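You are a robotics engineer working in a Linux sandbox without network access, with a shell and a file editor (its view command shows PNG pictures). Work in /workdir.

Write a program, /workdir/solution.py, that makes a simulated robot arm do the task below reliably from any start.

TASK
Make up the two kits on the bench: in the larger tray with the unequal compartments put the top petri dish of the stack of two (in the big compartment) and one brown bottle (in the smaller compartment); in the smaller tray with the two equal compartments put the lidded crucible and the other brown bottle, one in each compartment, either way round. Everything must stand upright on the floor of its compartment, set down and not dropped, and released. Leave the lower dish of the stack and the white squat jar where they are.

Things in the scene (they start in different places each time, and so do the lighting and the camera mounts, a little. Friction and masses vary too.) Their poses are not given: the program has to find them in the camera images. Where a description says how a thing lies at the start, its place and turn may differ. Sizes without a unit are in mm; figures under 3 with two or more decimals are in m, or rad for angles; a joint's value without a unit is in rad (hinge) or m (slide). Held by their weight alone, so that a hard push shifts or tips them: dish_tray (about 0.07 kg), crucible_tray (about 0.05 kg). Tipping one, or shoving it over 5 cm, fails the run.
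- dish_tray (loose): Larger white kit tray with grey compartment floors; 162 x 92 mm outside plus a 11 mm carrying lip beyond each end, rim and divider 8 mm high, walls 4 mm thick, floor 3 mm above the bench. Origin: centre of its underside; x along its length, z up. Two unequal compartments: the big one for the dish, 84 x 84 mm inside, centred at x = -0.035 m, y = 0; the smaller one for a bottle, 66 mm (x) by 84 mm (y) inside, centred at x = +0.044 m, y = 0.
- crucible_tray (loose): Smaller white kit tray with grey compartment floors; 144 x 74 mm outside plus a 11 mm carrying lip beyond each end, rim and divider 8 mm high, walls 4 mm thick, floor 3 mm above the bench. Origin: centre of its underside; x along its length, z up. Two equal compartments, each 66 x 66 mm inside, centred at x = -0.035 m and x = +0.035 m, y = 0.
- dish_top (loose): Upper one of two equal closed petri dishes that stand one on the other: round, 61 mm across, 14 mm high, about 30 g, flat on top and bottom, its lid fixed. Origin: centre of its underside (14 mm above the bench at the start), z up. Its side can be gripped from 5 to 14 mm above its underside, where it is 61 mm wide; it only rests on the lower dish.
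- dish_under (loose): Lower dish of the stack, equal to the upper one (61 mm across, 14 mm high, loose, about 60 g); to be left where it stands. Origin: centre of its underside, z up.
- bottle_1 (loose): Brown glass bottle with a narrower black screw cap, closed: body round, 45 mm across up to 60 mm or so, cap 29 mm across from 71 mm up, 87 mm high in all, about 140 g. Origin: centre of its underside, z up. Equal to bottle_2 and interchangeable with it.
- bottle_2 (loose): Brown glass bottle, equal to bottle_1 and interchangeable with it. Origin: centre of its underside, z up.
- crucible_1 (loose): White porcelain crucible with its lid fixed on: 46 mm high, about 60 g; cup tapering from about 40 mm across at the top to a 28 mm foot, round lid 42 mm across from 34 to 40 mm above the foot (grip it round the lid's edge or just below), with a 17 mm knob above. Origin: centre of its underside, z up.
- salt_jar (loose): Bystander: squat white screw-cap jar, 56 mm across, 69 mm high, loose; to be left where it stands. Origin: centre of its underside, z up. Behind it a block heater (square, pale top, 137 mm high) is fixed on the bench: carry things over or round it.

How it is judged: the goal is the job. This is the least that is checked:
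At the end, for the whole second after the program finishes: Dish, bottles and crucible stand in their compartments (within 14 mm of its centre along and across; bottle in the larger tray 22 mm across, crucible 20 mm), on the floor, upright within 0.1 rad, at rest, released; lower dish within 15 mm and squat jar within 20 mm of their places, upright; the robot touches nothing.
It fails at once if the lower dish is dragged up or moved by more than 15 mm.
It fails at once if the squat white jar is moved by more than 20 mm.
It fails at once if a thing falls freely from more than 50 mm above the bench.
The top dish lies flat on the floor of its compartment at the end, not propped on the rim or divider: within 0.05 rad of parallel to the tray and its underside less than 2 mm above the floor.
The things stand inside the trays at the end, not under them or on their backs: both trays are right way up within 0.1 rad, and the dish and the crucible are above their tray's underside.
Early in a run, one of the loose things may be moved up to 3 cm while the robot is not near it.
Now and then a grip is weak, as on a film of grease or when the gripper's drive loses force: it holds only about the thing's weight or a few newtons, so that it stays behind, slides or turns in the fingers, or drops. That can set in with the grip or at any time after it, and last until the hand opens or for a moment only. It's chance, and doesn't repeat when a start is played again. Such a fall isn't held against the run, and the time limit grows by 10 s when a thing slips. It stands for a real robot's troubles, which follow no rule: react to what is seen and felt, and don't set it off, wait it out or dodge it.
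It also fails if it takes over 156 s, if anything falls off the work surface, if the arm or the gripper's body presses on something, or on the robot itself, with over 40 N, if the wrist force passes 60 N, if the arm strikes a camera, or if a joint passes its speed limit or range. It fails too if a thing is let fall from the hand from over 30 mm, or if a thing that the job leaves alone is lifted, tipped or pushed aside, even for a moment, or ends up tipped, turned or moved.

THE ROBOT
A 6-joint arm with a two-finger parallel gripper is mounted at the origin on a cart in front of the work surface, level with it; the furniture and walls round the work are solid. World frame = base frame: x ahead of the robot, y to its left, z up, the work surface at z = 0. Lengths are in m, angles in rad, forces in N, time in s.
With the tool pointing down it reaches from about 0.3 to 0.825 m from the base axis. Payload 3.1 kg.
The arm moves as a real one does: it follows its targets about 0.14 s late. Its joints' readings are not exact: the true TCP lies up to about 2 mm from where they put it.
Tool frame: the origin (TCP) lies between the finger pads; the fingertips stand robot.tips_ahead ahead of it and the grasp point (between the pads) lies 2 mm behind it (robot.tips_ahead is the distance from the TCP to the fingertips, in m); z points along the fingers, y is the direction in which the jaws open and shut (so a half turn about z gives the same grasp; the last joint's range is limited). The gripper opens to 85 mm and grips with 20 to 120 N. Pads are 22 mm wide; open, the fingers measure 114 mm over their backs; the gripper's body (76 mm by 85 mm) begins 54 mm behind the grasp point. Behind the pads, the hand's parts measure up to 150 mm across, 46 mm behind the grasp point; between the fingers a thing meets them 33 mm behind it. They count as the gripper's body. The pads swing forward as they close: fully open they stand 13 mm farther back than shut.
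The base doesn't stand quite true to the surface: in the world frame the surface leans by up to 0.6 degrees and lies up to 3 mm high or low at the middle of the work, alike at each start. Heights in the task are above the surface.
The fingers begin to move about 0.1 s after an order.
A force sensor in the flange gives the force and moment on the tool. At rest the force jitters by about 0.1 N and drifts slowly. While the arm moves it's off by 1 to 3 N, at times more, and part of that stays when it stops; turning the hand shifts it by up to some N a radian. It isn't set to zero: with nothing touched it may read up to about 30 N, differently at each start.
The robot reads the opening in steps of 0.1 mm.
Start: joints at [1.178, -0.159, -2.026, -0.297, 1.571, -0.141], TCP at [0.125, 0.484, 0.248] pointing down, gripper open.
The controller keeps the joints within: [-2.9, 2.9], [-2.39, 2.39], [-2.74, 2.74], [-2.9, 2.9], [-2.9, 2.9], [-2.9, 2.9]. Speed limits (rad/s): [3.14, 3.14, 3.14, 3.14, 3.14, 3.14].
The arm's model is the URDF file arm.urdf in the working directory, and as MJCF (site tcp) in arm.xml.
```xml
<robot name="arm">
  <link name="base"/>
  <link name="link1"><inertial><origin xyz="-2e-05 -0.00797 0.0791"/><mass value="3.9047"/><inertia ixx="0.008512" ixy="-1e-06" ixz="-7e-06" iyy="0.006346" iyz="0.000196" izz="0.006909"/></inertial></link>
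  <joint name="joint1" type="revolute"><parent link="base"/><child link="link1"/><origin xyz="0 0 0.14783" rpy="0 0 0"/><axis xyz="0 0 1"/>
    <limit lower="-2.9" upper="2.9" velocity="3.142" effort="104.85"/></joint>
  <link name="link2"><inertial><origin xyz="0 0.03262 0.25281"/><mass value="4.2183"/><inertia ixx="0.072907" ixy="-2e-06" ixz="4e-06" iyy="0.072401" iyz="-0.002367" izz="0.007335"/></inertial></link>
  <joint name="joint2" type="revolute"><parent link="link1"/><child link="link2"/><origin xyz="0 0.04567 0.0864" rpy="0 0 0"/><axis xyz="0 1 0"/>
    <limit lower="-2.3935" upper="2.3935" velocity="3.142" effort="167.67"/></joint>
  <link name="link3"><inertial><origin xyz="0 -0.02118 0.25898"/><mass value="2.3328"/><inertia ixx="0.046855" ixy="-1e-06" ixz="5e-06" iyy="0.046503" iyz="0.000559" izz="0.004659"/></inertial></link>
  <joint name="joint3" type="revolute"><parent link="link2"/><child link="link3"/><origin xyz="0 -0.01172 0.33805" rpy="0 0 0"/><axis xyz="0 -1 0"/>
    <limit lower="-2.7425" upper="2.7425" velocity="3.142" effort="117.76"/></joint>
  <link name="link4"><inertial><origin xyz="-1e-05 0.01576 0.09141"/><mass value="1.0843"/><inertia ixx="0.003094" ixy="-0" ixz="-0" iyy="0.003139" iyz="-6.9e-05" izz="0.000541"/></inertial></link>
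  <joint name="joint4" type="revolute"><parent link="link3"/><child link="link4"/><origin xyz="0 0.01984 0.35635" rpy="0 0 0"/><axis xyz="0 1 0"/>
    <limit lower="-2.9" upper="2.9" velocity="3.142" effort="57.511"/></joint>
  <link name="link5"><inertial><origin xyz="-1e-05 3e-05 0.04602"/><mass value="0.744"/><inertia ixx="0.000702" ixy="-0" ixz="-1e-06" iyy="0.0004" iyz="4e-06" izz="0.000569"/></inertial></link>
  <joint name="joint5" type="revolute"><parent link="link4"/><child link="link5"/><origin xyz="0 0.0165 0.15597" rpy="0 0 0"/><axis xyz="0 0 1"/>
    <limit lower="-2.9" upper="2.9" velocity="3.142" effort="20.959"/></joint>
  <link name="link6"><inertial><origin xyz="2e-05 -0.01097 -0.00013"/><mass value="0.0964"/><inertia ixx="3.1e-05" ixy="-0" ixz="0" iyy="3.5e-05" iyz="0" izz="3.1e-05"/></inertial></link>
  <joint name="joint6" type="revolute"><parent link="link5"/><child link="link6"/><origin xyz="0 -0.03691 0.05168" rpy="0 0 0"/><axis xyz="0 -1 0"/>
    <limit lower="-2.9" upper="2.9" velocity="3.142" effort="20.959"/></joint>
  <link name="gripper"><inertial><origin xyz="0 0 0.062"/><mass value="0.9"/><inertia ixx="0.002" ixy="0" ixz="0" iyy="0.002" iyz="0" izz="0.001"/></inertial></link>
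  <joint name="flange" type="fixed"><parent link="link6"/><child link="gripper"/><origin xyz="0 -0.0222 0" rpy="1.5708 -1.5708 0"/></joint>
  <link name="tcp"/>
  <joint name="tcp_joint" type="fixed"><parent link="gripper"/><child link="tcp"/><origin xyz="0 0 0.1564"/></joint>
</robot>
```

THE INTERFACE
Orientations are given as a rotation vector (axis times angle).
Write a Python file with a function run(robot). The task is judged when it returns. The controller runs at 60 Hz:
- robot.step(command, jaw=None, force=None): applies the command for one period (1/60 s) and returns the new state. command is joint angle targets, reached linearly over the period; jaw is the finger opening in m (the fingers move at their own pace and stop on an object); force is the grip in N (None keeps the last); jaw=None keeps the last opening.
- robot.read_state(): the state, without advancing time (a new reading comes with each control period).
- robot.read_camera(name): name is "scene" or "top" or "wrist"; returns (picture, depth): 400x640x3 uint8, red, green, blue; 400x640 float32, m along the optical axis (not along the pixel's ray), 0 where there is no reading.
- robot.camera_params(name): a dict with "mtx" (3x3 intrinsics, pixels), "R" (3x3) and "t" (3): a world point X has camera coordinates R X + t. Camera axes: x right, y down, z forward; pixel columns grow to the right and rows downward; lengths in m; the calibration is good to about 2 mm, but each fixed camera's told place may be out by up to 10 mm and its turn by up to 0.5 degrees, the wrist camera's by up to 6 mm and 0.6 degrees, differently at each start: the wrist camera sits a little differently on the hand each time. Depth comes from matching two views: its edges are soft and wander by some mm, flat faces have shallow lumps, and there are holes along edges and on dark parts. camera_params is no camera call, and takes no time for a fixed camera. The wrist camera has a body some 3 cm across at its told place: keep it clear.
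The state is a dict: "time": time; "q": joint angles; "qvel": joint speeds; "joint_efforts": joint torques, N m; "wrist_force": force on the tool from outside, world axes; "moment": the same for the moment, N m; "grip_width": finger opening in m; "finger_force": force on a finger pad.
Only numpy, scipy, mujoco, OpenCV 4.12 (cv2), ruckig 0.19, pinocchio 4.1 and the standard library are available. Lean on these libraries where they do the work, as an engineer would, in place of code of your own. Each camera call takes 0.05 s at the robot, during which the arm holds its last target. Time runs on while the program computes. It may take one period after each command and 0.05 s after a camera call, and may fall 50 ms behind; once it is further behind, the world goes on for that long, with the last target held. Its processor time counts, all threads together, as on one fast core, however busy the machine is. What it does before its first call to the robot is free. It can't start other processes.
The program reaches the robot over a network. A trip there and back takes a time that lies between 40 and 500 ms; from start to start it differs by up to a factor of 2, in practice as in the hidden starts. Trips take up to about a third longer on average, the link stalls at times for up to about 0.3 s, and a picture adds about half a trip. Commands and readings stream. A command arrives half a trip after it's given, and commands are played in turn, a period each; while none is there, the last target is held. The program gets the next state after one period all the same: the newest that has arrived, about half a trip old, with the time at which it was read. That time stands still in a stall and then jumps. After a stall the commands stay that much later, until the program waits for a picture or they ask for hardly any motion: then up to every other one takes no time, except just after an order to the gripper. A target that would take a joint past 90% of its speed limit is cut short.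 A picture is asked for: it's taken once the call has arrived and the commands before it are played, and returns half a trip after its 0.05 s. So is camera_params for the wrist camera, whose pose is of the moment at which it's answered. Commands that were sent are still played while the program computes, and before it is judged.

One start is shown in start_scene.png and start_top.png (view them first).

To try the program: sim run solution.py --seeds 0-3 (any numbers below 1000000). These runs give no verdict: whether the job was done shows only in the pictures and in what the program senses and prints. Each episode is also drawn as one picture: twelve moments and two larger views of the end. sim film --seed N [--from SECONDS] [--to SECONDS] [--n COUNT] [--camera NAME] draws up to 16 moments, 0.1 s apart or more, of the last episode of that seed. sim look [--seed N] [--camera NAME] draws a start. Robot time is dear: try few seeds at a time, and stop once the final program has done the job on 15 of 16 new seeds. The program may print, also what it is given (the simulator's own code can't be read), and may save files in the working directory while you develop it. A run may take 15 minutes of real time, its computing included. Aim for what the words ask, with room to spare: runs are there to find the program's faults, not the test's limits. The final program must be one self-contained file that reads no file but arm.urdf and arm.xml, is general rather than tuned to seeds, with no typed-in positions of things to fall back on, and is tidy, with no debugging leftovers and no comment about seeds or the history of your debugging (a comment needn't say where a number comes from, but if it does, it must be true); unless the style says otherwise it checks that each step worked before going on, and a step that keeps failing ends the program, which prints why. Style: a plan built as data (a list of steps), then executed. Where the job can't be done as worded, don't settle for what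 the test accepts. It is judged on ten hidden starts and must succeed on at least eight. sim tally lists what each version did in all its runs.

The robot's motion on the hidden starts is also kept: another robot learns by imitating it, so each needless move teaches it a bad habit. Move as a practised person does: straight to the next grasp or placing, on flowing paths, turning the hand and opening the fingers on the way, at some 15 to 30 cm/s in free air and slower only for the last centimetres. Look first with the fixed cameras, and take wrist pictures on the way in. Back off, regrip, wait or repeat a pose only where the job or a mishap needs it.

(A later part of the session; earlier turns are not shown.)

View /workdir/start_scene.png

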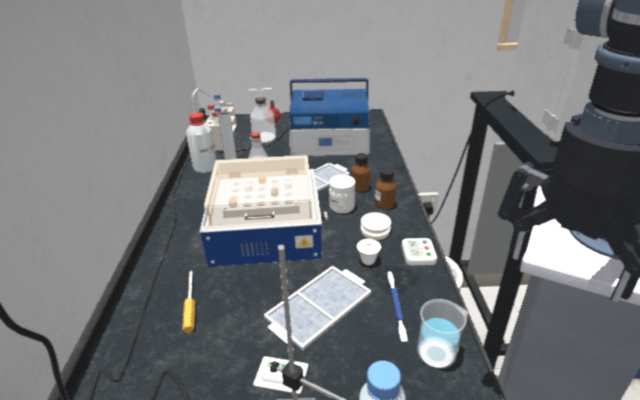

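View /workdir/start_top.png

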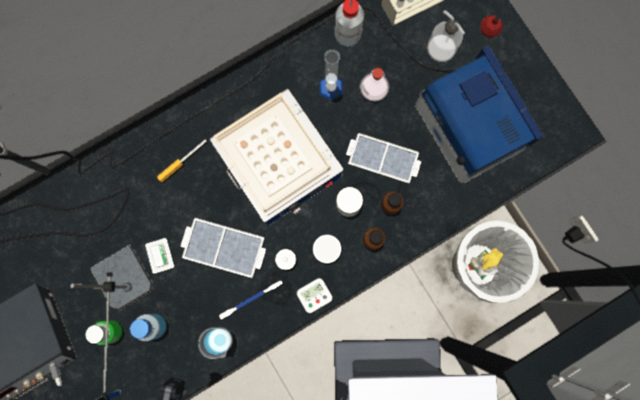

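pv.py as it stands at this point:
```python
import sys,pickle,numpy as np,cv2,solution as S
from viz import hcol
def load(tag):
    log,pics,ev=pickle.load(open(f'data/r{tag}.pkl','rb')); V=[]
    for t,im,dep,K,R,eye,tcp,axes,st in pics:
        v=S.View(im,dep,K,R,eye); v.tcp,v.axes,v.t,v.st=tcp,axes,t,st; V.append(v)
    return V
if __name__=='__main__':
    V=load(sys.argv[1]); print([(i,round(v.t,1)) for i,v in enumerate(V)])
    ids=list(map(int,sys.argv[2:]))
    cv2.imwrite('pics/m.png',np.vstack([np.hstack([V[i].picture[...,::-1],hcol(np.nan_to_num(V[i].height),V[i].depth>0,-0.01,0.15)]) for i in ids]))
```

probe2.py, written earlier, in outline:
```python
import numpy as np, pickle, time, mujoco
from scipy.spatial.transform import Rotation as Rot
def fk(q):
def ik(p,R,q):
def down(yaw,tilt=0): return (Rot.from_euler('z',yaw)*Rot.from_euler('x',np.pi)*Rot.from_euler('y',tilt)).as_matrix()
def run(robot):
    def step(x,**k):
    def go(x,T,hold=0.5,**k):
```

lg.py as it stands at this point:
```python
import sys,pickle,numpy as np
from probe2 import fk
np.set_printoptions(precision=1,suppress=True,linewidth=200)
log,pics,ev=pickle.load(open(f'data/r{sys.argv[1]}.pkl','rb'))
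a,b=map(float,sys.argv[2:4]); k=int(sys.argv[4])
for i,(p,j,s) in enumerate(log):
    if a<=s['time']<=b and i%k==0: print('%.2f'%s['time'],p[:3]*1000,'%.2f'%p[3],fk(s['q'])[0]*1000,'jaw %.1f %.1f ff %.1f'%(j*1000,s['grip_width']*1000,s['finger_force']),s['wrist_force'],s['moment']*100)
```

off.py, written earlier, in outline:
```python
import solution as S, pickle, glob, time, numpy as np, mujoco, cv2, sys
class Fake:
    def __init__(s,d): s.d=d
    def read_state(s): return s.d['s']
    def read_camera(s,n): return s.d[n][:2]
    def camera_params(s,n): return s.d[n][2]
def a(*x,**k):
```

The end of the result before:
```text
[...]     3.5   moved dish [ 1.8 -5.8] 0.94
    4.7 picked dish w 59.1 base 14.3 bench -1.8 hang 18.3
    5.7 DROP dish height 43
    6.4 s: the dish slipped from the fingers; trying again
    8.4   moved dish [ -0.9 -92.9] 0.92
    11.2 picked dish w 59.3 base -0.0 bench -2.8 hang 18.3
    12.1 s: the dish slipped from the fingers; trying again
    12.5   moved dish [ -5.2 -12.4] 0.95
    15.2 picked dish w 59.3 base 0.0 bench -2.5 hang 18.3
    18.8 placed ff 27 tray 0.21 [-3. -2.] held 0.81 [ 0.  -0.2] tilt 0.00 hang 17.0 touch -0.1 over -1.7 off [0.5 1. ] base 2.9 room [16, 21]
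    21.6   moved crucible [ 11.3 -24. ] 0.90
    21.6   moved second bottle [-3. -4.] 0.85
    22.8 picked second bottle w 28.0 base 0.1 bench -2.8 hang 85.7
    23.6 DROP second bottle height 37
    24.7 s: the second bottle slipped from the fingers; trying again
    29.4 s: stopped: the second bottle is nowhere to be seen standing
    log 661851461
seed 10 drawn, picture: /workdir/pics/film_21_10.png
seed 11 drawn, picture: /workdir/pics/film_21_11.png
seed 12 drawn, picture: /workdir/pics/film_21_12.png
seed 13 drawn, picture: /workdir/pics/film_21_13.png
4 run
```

```bash
cd /workdir; python - <<'E'
import cv2,numpy as np
cv2.imwrite('pics/m.png',np.vstack([cv2.imread(f'pics/film_21_{s}.png')[675:,600:] for s in (10,11,12,13)]).reshape(2,2,-1,600,3).transpose(0,2,1,3,4).reshape(-1,1200,3))
from pv import load
I=[]
for t in ('654038932','616977763','663958610','661851461'):
    V=load(t); I.append(np.hstack([V[-3].picture,V[-2].picture])[...,::-1])
cv2.imwrite('pics/m2.png',np.vstack(I))
E
```

View /workdir/pics/m.png

View /workdir/pics/m2.png

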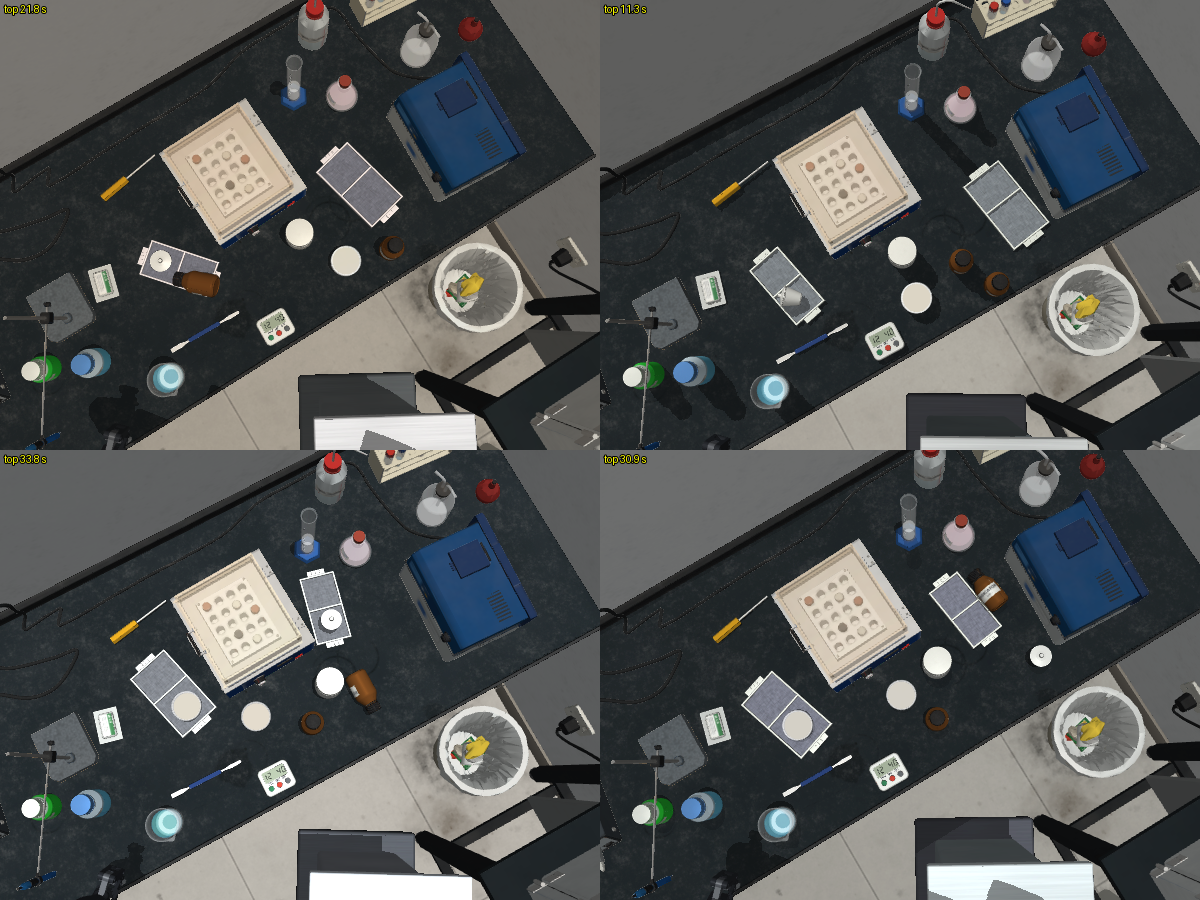

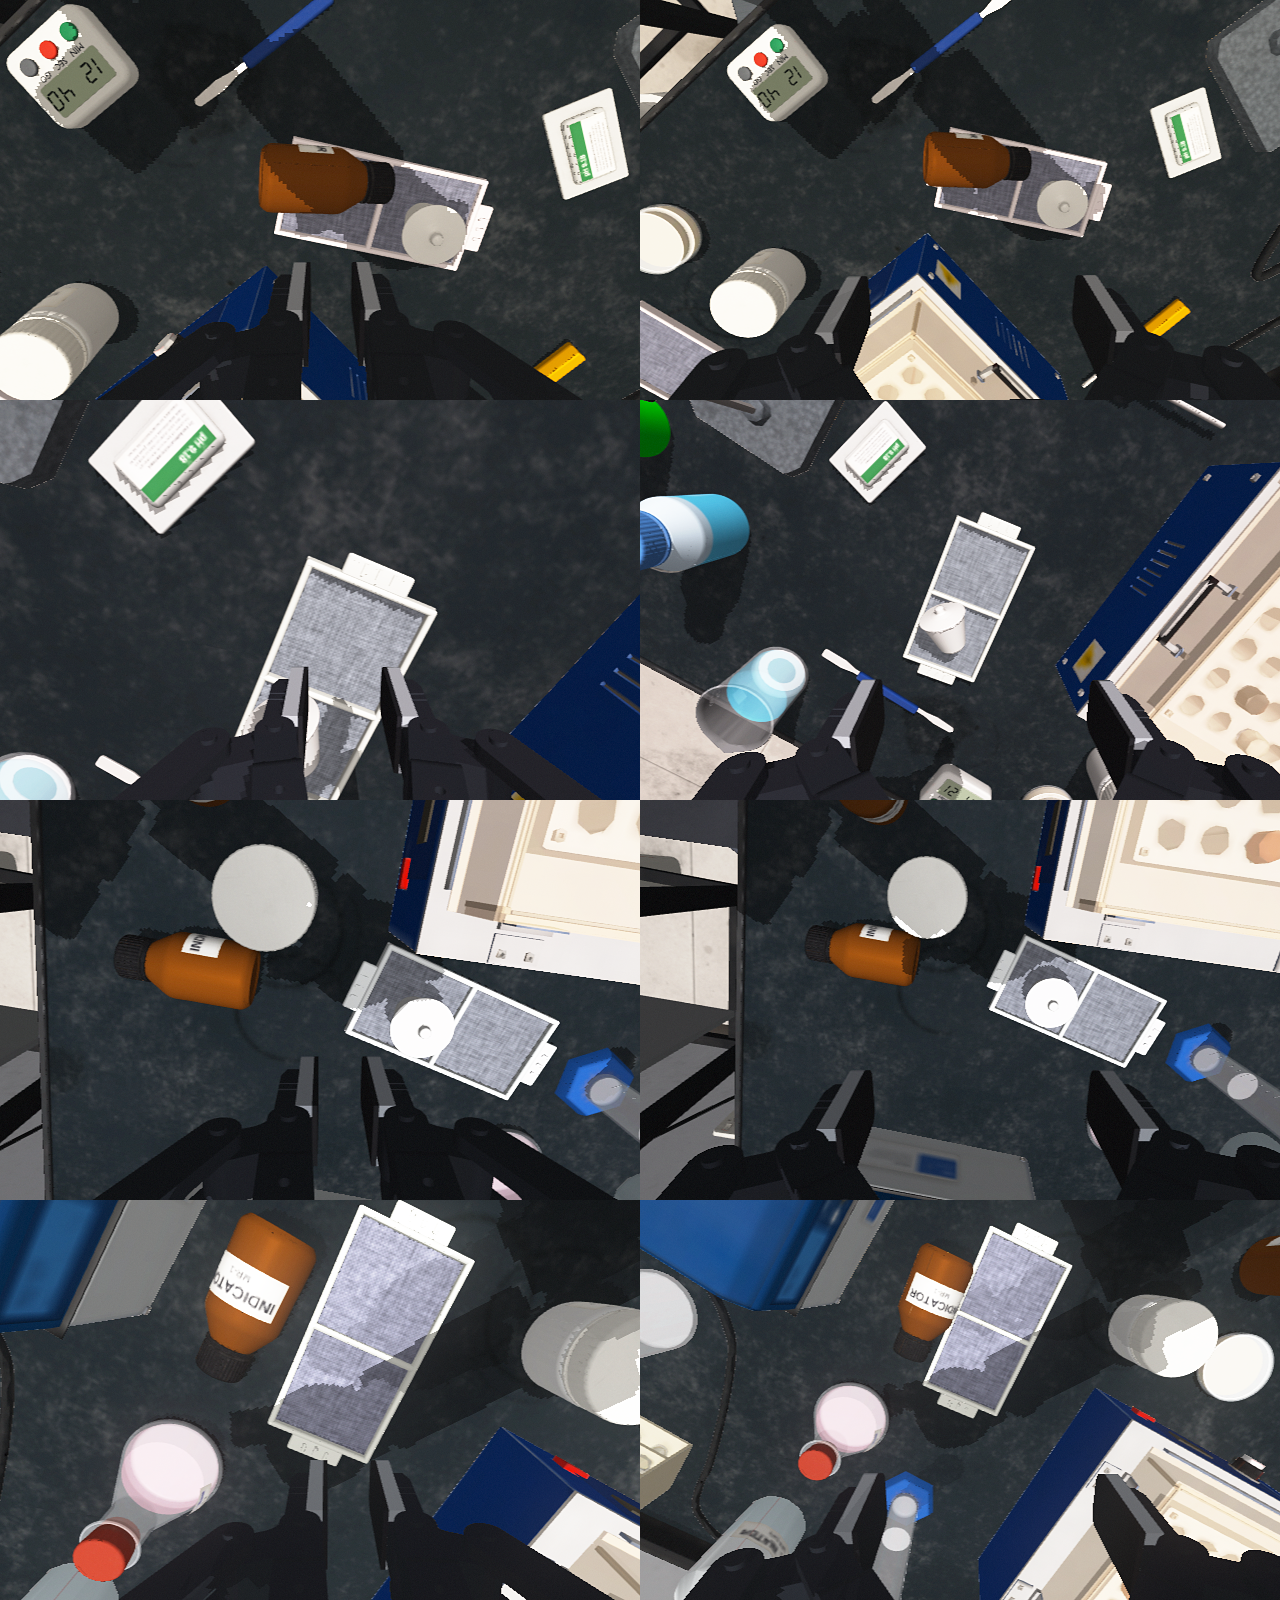

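```bash
cd /workdir; sim film --seed 12 --from 15.6 --to 23.4 --n 16 --camera top; python - <<'E'
import pickle,glob,numpy as np
from probe2 import fk
for f in sorted(glob.glob('data/r*.pkl')):
    log,_,ev=pickle.load(open(f,'rb')); run=[]; t0=None
    for p,j,s in log:
        ff=s['finger_force']; w=s['grip_width']
        if ff>20 and t0 is None: t0=s['time']
        if t0 and 0.5<ff<18 and j<w: run.append((s['time']-t0,ff,w))
        if ff==0 and t0:
            if len(run)>3: print(f[-13:],'w %.0f onset %.2f end %.2f of %.2f ff %.1f'%(run[0][2]*1000,run[0][0],run[-1][0],s['time']-t0,np.median([r[1] for r in run])))
            run=[];t0=None
# lateral deviation in vertical moves
for tag in ('266684366','275519450','663958610','661851461'):
    log,_,ev=pickle.load(open(f'data/r{tag}.pkl','rb')); C=np.array([l[0] for l in log]); P=np.array([fk(l[2]['q'])[0] for l in log]); e=[]
    for i in range(30,len(C)):
        if np.ptp(C[i-24:i,:2],axis=0).max()<0.0005 and abs(P[i,2]-P[i-1,2])>0.0002: e.append(np.linalg.norm(P[i,:2]-C[i-1,:2])*1000)
    print(tag,np.percentile(e,[50,90,100]).round(1))
E
```

```text
picture: /workdir/pics/part_0_12.png
294799385.pkl w 60 onset 0.25 end 0.58 of 0.60 ff 2.1
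654038932.pkl w 39 onset 1.05 end 1.10 of 1.42 ff 6.4
661851461.pkl w 60 onset 0.25 end 0.50 of 0.58 ff 0.6
661851461.pkl w 28 onset 0.53 end 1.25 of 1.27 ff 17.6
266684366 [1.5 3.9 5.1]
275519450 [1.6 3.9 5.5]
663958610 [1.4 2.2 4. ]
661851461 [2.1 4.3 6.1]
```

View /workdir/pics/part_0_12.png

```bash
cd /workdir; python pv.py 663958610 0 6 7 8 9 | cut -c1-200; python lg.py 663958610 16.2 22.6 12 | cut -c1-120
```

View /workdir/pics/m.png

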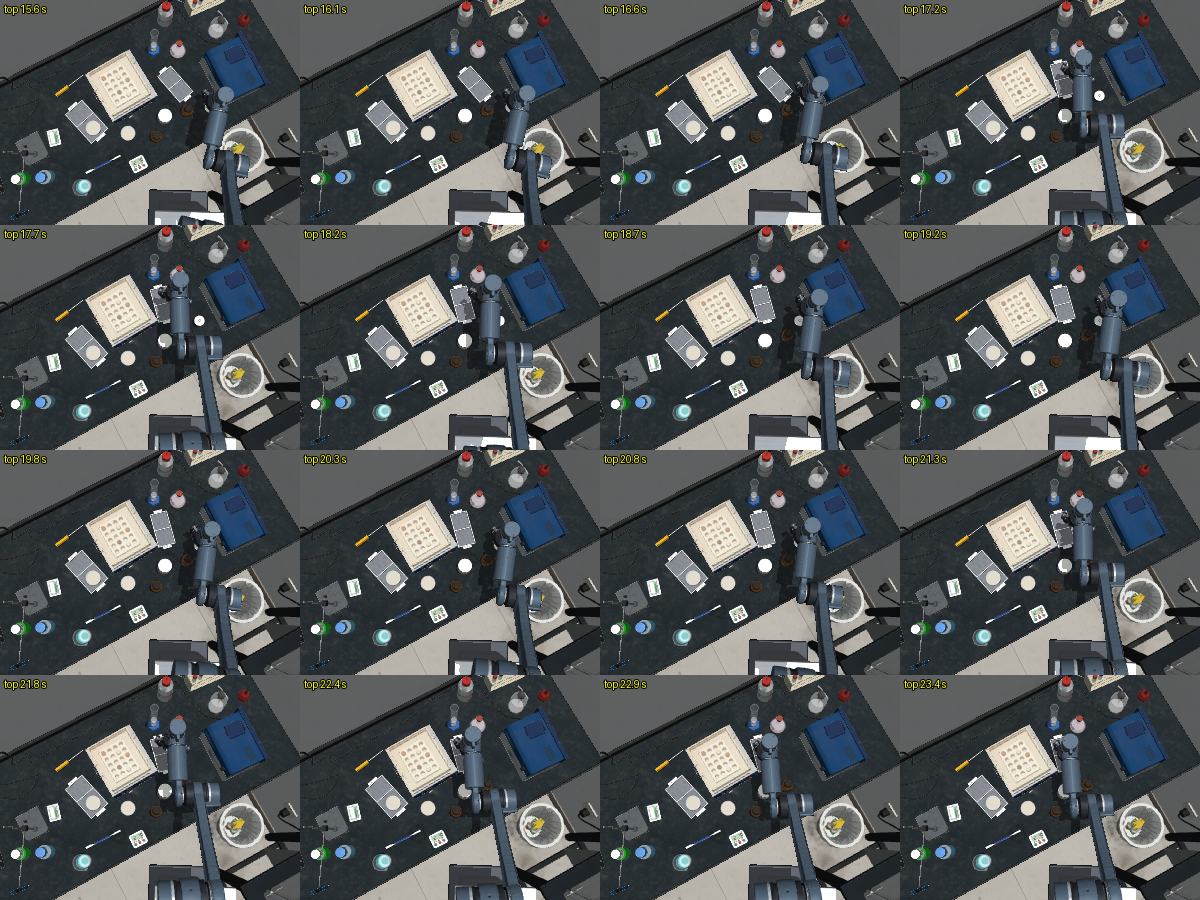

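```text
[(0, 0.3), (1, 0.5), (2, 2.9), (3, 6.2), (4, 7.3), (5, 9.7), (6, 11.4), (7, 14.2), (8, 17.5), (9, 18.8), (10, 21.7), (11, 23.6), (12, 25.1), (13, 27.6), (14, 28.5), (15, 29.6), (16, 32.4)]
16.23 [564.1 -42.5  76.2] 2.18 [559.8 -48.8  65.4] jaw 30.0 38.6 ff 25.2 [ 7.7 20.8 -5.3] [-89.1  14.5 -68.2]
16.43 [586.9 -12.3  76.2] 2.31 [563.8 -44.8  76.1] jaw 30.0 38.6 ff 25.2 [ 6.9 19.4 -8. ] [-91.5  17.1 -67.4]
16.62 [615.6  25.8  76.2] 2.48 [584.7 -18.3  80.9] jaw 30.0 38.6 ff 25.2 [ 7.5 21.2 -6.2] [-88.8  17.  -64.3]
16.82 [644.4  63.9  76.2] 2.65 [612.8  19.4  81.4] jaw 30.0 43.4 ff 0.0 [ 7.5 20.1 -4.8] [-80.1  16.3 -53.1]
17.02 [668.5  95.9  76.2] 2.79 [641.2  57.8  81.4] jaw 30.0 30.0 ff 0.0 [ 8.8 18.8 -5.9] [-72.9  20.4 -35.1]
17.23 [672.7 101.4  76.2] 2.81 [666.1  94.3  81.4] jaw 30.0 30.0 ff 0.0 [ 9.1 20.9 -5.8] [-72.9  18.6 -29. ]
17.64 [672.7 101.3  79.5] 2.81 [672.9 100.2  76.9] jaw 30.0 30.0 ff 0.0 [ 8.8 20.2 -5.4] [-73.3  28.5 -22. ]
17.84 [665.6  89.4 102. ] 2.73 [672.5 101.2  76.7] jaw 60.0 30.0 ff 0.0 [ 8.7 20.4 -5.3] [-72.8  20.5 -21.8]
18.04 [642.5  50.3 115. ] 2.46 [667.7  96.4  95.4] jaw 60.0 44.5 ff 0.0 [ 8.7 25.6 -5. ] [-37.3  21.9 -27.9]
18.24 [617.6   8.1 115.1] 2.17 [647.9  61.2 112.1] jaw 60.0 60.0 ff 0.0 [ 8.7 21.2 -5.1] [-77.9  19.9 -43.3]
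18.44 [607.9  -8.2 115.1] 2.06 [622.4  16.4 113.2] jaw 60.0 60.0 ff 0.0 [ 7.6 21.2 -5.7] [-90.1  15.8 -63.9]
18.86 [607.6  -8.7 115.1] 2.06 [608.2 -10.1 115.1] jaw 60.0 60.0 ff 0.0 [ 7.5 21.  -5.2] [-90.4  13.  -73.6]
19.06 [607.5  -7.2 107.5] 2.10 [607.7 -10.1 115.1] jaw 60.0 60.0 ff 0.0 [ 7.7 20.5 -5. ] [-92.2  14.5 -72.2]
19.26 [607.3  -5.7  78. ] 2.15 [607.6  -8.1 112.6] jaw 60.0 60.0 ff 0.0 [ 8.1 20.4 -4. ] [-90.9  12.4 -72. ]
19.46 [607.3  -5.7  47.3] 2.15 [606.7  -4.5  86.6] jaw 60.0 60.0 ff 0.0 [ 7.9 20.9 -5.1] [-86.9  17.5 -68.2]
19.66 [607.3  -5.7  35.7] 2.15 [606.6  -4.4  55.8] jaw 60.0 60.0 ff 0.0 [ 7.5 20.4 -5. ] [-89.5  17.8 -68.8]
19.86 [607.3  -5.7  35.6] 2.15 [607.3  -4.5  39.2] jaw 30.0 60.0 ff 0.0 [ 7.5 20.6 -5.5] [-89.5  14.2 -69.2]
20.06 [607.3  -5.7  35.6] 2.15 [607.   -4.4  36.3] jaw 30.0 45.6 ff 0.0 [ 7.  20.8 -5.1] [-89.7  10.6 -68.1]
20.26 [607.3  -5.7  36.2] 2.15 [607.3  -4.4  36.4] jaw 30.0 38.3 ff 25.3 [ 7.9 20.6 -0.6] [-93.   18.9 -69.4]
20.46 [607.6  -5.2  53.4] 2.15 [607.4  -4.6  36.3] jaw 30.0 38.3 ff 25.4 [ 7.1 21.1  1.2] [-83.8  30.3 -67.9]
20.66 [618.1  11.6  74. ] 2.25 [605.   -4.1  43. ] jaw 30.0 38.3 ff 25.2 [ 7.4 20.9 -8. ] [-88.8  19.8 -67.4]
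20.86 [642.2  50.2  75.6] 2.49 [616.4   5.5  68.6] jaw 30.0 38.3 ff 25.2 [ 7.3 19.9 -5.6] [-85.9  16.3 -59.9]
21.06 [667.1  90.1  75.6] 2.72 [639.3  40.1  78.4] jaw 30.0 38.3 ff 25.2 [ 8.  20.8 -5.6] [-81.5  20.3 -50.7]
21.26 [680.6 111.6  75.6] 2.85 [663.8  80.3  78.5] jaw 30.0 38.3 ff 25.2 [ 8.7 20.3 -5.6] [-76.7  21.4 -34.6]
21.46 [681.4 112.9  75.6] 2.86 [678.6 114.6  78.4] jaw 30.0 38.3 ff 25.2 [ 9.6 21.2 -5.8] [-70.1  25.9 -19. ]
21.88 [679.1 114.   75.6] 2.82 [681.7 110.8  75.7] jaw 30.0 38.3 ff 25.3 [ 8.9 20.7 -6.2] [-77.7  26.5 -19.6]
22.07 [665.6 120.2  75.6] 2.61 [680.8 111.3  75.1] jaw 30.0 38.3 ff 25.3 [ 9.9 20.  -5. ] [-79.8  24.4 -20.2]
22.27 [649.9 127.5  69.7] 2.35 [667.1 117.9  69.4] jaw 30.0 38.3 ff 25.3 [ 8.8 20.6 -6.3] [-77.6  22.2 -34.4]
22.48 [645.3 129.6  47.1] 2.28 [652.1 125.8  66.5] jaw 30.0 38.3 ff 25.3 [ 8.6 19.7 -5.7] [-78.3  18.9 -49.3]
```

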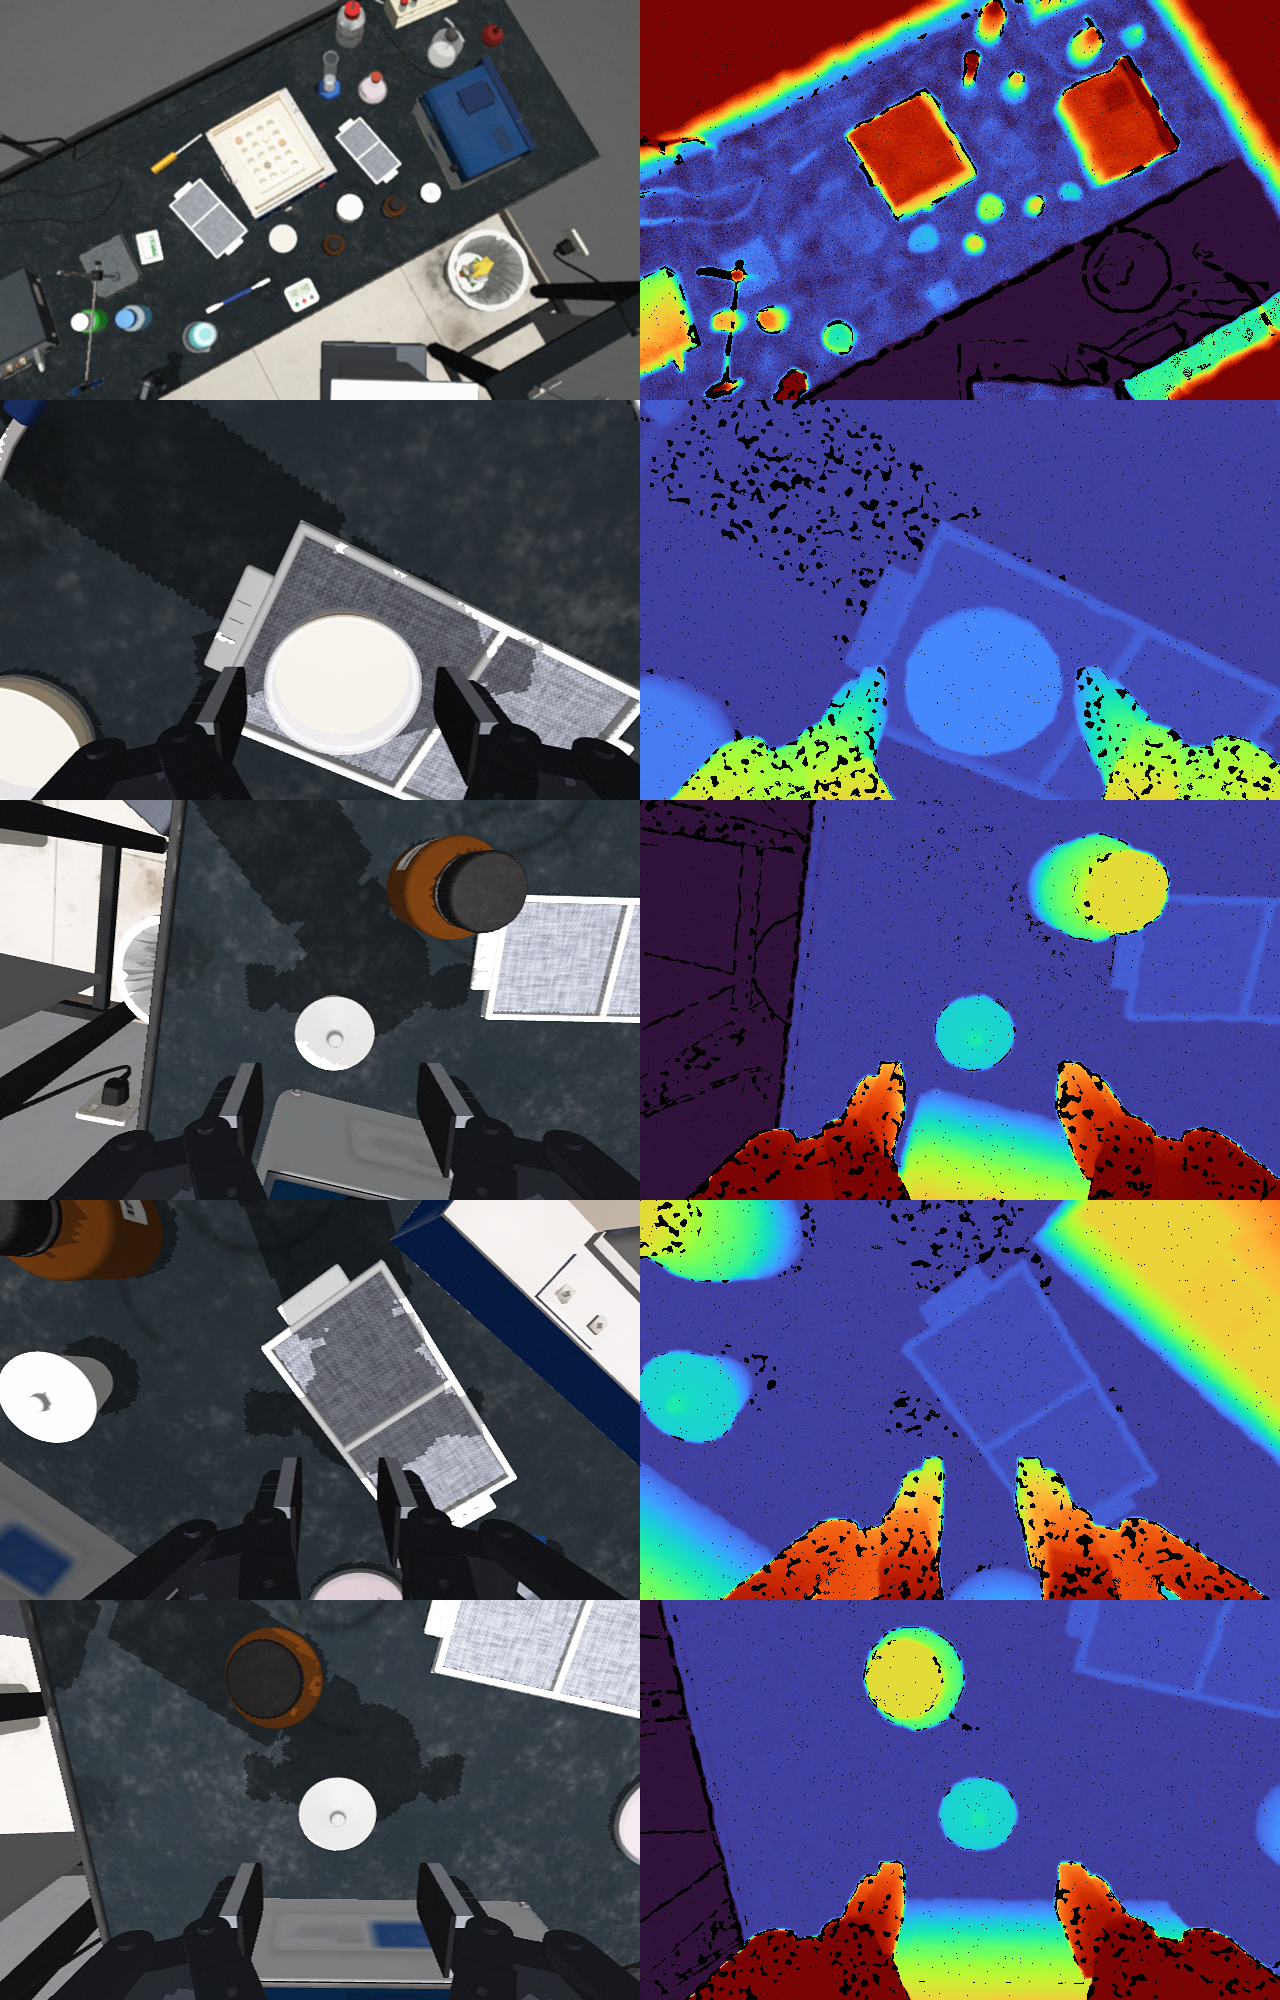

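```bash
cd /workdir; python - <<'E'
from off import *
from pv import load
from scipy.ndimage import gaussian_filter1d as gf
np.set_printoptions(precision=1,suppress=True,linewidth=200)
d=pickle.load(open(sorted(glob.glob('data/p*.pkl'))[0],'rb')); arm=S.Arm(Fake(d),M); q0=arm.q
for tag in '266684366 275519450 294799385 276570317 334712139 343951499 345624954 367326422 663958610 661851461'.split():
    log,_,_=pickle.load(open(f'data/r{tag}.pkl','rb')); q=q0; Q=[]
    for p,j,s in log: q=arm.inverse(p,q); Q.append(q)
    Q=np.array(Q); A=np.array([l[2]['q'] for l in log]); T=np.array([l[2]['time'] for l in log])
    dT=np.diff(T); bad=np.r_[False,abs(dT-1/60)>0.02]; bad=np.convolve(bad,np.ones(24),'same')>0
    Qs=gf(Q,3,axis=0); V=np.gradient(Qs,axis=0)*60; n=len(Q)-30; i=np.arange(40,n)
    best=None
    for K in np.arange(10,24,0.25):
        E=np.column_stack([np.interp(i+K,np.arange(len(A)),A[:,j]) for j in range(6)])-Qs[i]; ok=~bad[i+int(K)]
        c=np.median(abs(E[ok&(abs(V[i,5])>0.5),5]))
        if best is None or c<best[0]: best=(c,K,E,ok)
    c,K,E,ok=best
    print(tag,K,[ (np.array([np.median(E[ok&m,j]) for m in (V[i,j]>0.15,(V[i,j]>0.03)&(V[i,j]<0.15),(V[i,j]<-0.03)&(V[i,j]>-0.15),V[i,j]<-0.15)])*1000) for j in range(4)])
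# tray distinctness
for f in sorted(glob.glob('data/r*.pkl')):
    V=load(f[6:-4]); o=[]
    top=V[0]; C=list(top.tray_candidates()); trays=[S.Tray('',(0.162,0.092),0.009),S.Tray('',(0.144,0.074),0)]
    for tr in trays: _,tr.xy,tr.yaw=max([top.find_tray(tr,xy,y+t,0.014,0.15) for xy,y in C for t in (0,np.pi)],key=lambda r:r[0])
    for v in V[2:]:
        if v.tcp is None or v.st['finger_force']<3: continue
        tr=min(trays,key=lambda t:S.distance(t.xy,v.tcp[:2])); s,xy,y=v.find_tray(tr,tr.xy,tr.yaw,0.05); R=v.rim_image()
        alt=max(v.match_tray(R,tr,xy+np.array([a,b]),0.012,y+np.arange(-.3,.31,.05),0.002)[0] for a in (-.048,-.024,0,.024,.048) for b in (-.048,-.024,0,.024,.048) if a or b)
        o.append('%.2f/%.2f'%(s,alt))
    print(f[6:-4],*o)
E
```

```text
266684366 14.0 [array([-5.5, -5.1,  3.5,  2.1]), array([-0.1, -0.2,  3.5,  0. ]), array([-7.2, -6.7,  0.6,  1.6]), array([-0.8, -2.5,  3.6,  1.8])]
275519450 15.5 [array([-3.1, -2.6,  5.1,  5.3]), array([-1.4,  0.1,  2.2, -1.1]), array([-5.6, -6. ,  0.8,  0.7]), array([-0.8, -1. ,  2.5,  1.1])]
294799385 18.0 [array([-7.5, -6.1, -0.1,  2.1]), array([-0.7, -0.1,  2.7, -0.2]), array([-8. , -6. ,  0.2,  1.1]), array([-1. , -2.2,  2. ,  1.4])]
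276570317 18.5 [array([-5.2, -4.8,  5.3,  5.4]), array([-1.8, -0.3,  2.3, -0.9]), array([-6.1, -5.4,  1.7,  0.6]), array([-0.1, -2.9,  3. ,  2.8])]
334712139 16.5 [array([-3.3, -1.5,  5. ,  2.8]), array([-0.7, -0. ,  2. , -0.5]), array([-8.7, -6.5,  0.5,  1.6]), array([-0.5, -2.6,  2.6,  1.4])]
343951499 17.5 [array([-6.5, -3.4,  2.4,  5.1]), array([-1.5, -0.4,  2.8,  0.8]), array([-9.2, -6.5,  1.2,  1.6]), array([-1.7, -3.5,  2.8,  1.6])]
345624954 14.0 [array([-6. , -7.8,  0.4,  5.6]), array([ 0.2, -0.1,  3.4, -0.8]), array([-8.4, -6.8,  1.5,  0.5]), array([-1.8, -2.6,  2.4,  2.3])]
367326422 15.25 [array([2.2, 0.4, 3.8, 5. ]), array([ 0.9,  0.1,  0.3, -0.5]), array([-6.3, -6. ,  1. ,  1.8]), array([ 0.6, -2.3,  2.3,  0.3])]
663958610 14.5 [array([ 2.4,  0.6, -2.5,  2.5]), array([-4. , -1.5,  2.4, -0.4]), array([ 3.6,  0.2, -3. ,  0.3]), array([0.7, 0.8, 2.5, 1.2])]
661851461 16.5 [array([ 1.9, -9.5,  0.4, -0.5]), array([-2.6, -1.4,  0.7, -0.7]), array([ 1.2,  0.6, -2.7, -1.3]), array([1.4, 1.1, 2.2, 1. ])]
116024235 0.44/0.20 0.41/0.16 0.44/0.21 0.31/0.18
121365818 0.39/0.18 0.32/0.14 0.26/0.12 0.26/0.13 0.26/0.13 0.25/0.14
266684366 0.39/0.18 0.32/0.14 0.27/0.13 0.39/0.20
275519450 0.35/0.15 0.30/0.11 0.20/0.12 0.41/0.24
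276570317 0.32/0.15 0.44/0.18 0.30/0.20 0.23/0.14
294799385 0.41/0.19 0.44/0.21 0.43/0.25 0.43/0.21
334712139 0.44/0.24 0.35/0.20 0.34/0.16 0.29/0.20
343951499 0.38/0.18 0.29/0.11 0.40/0.20 0.26/0.16
345624954 0.37/0.18 0.39/0.21 0.29/0.16 0.46/0.24
367326422 0.47/0.26 0.39/0.19 0.40/0.16 0.31/0.18
616977763
654038932 0.44/0.24
661851461 0.21/0.09
663958610 0.33/0.16 0.20/0.18
```

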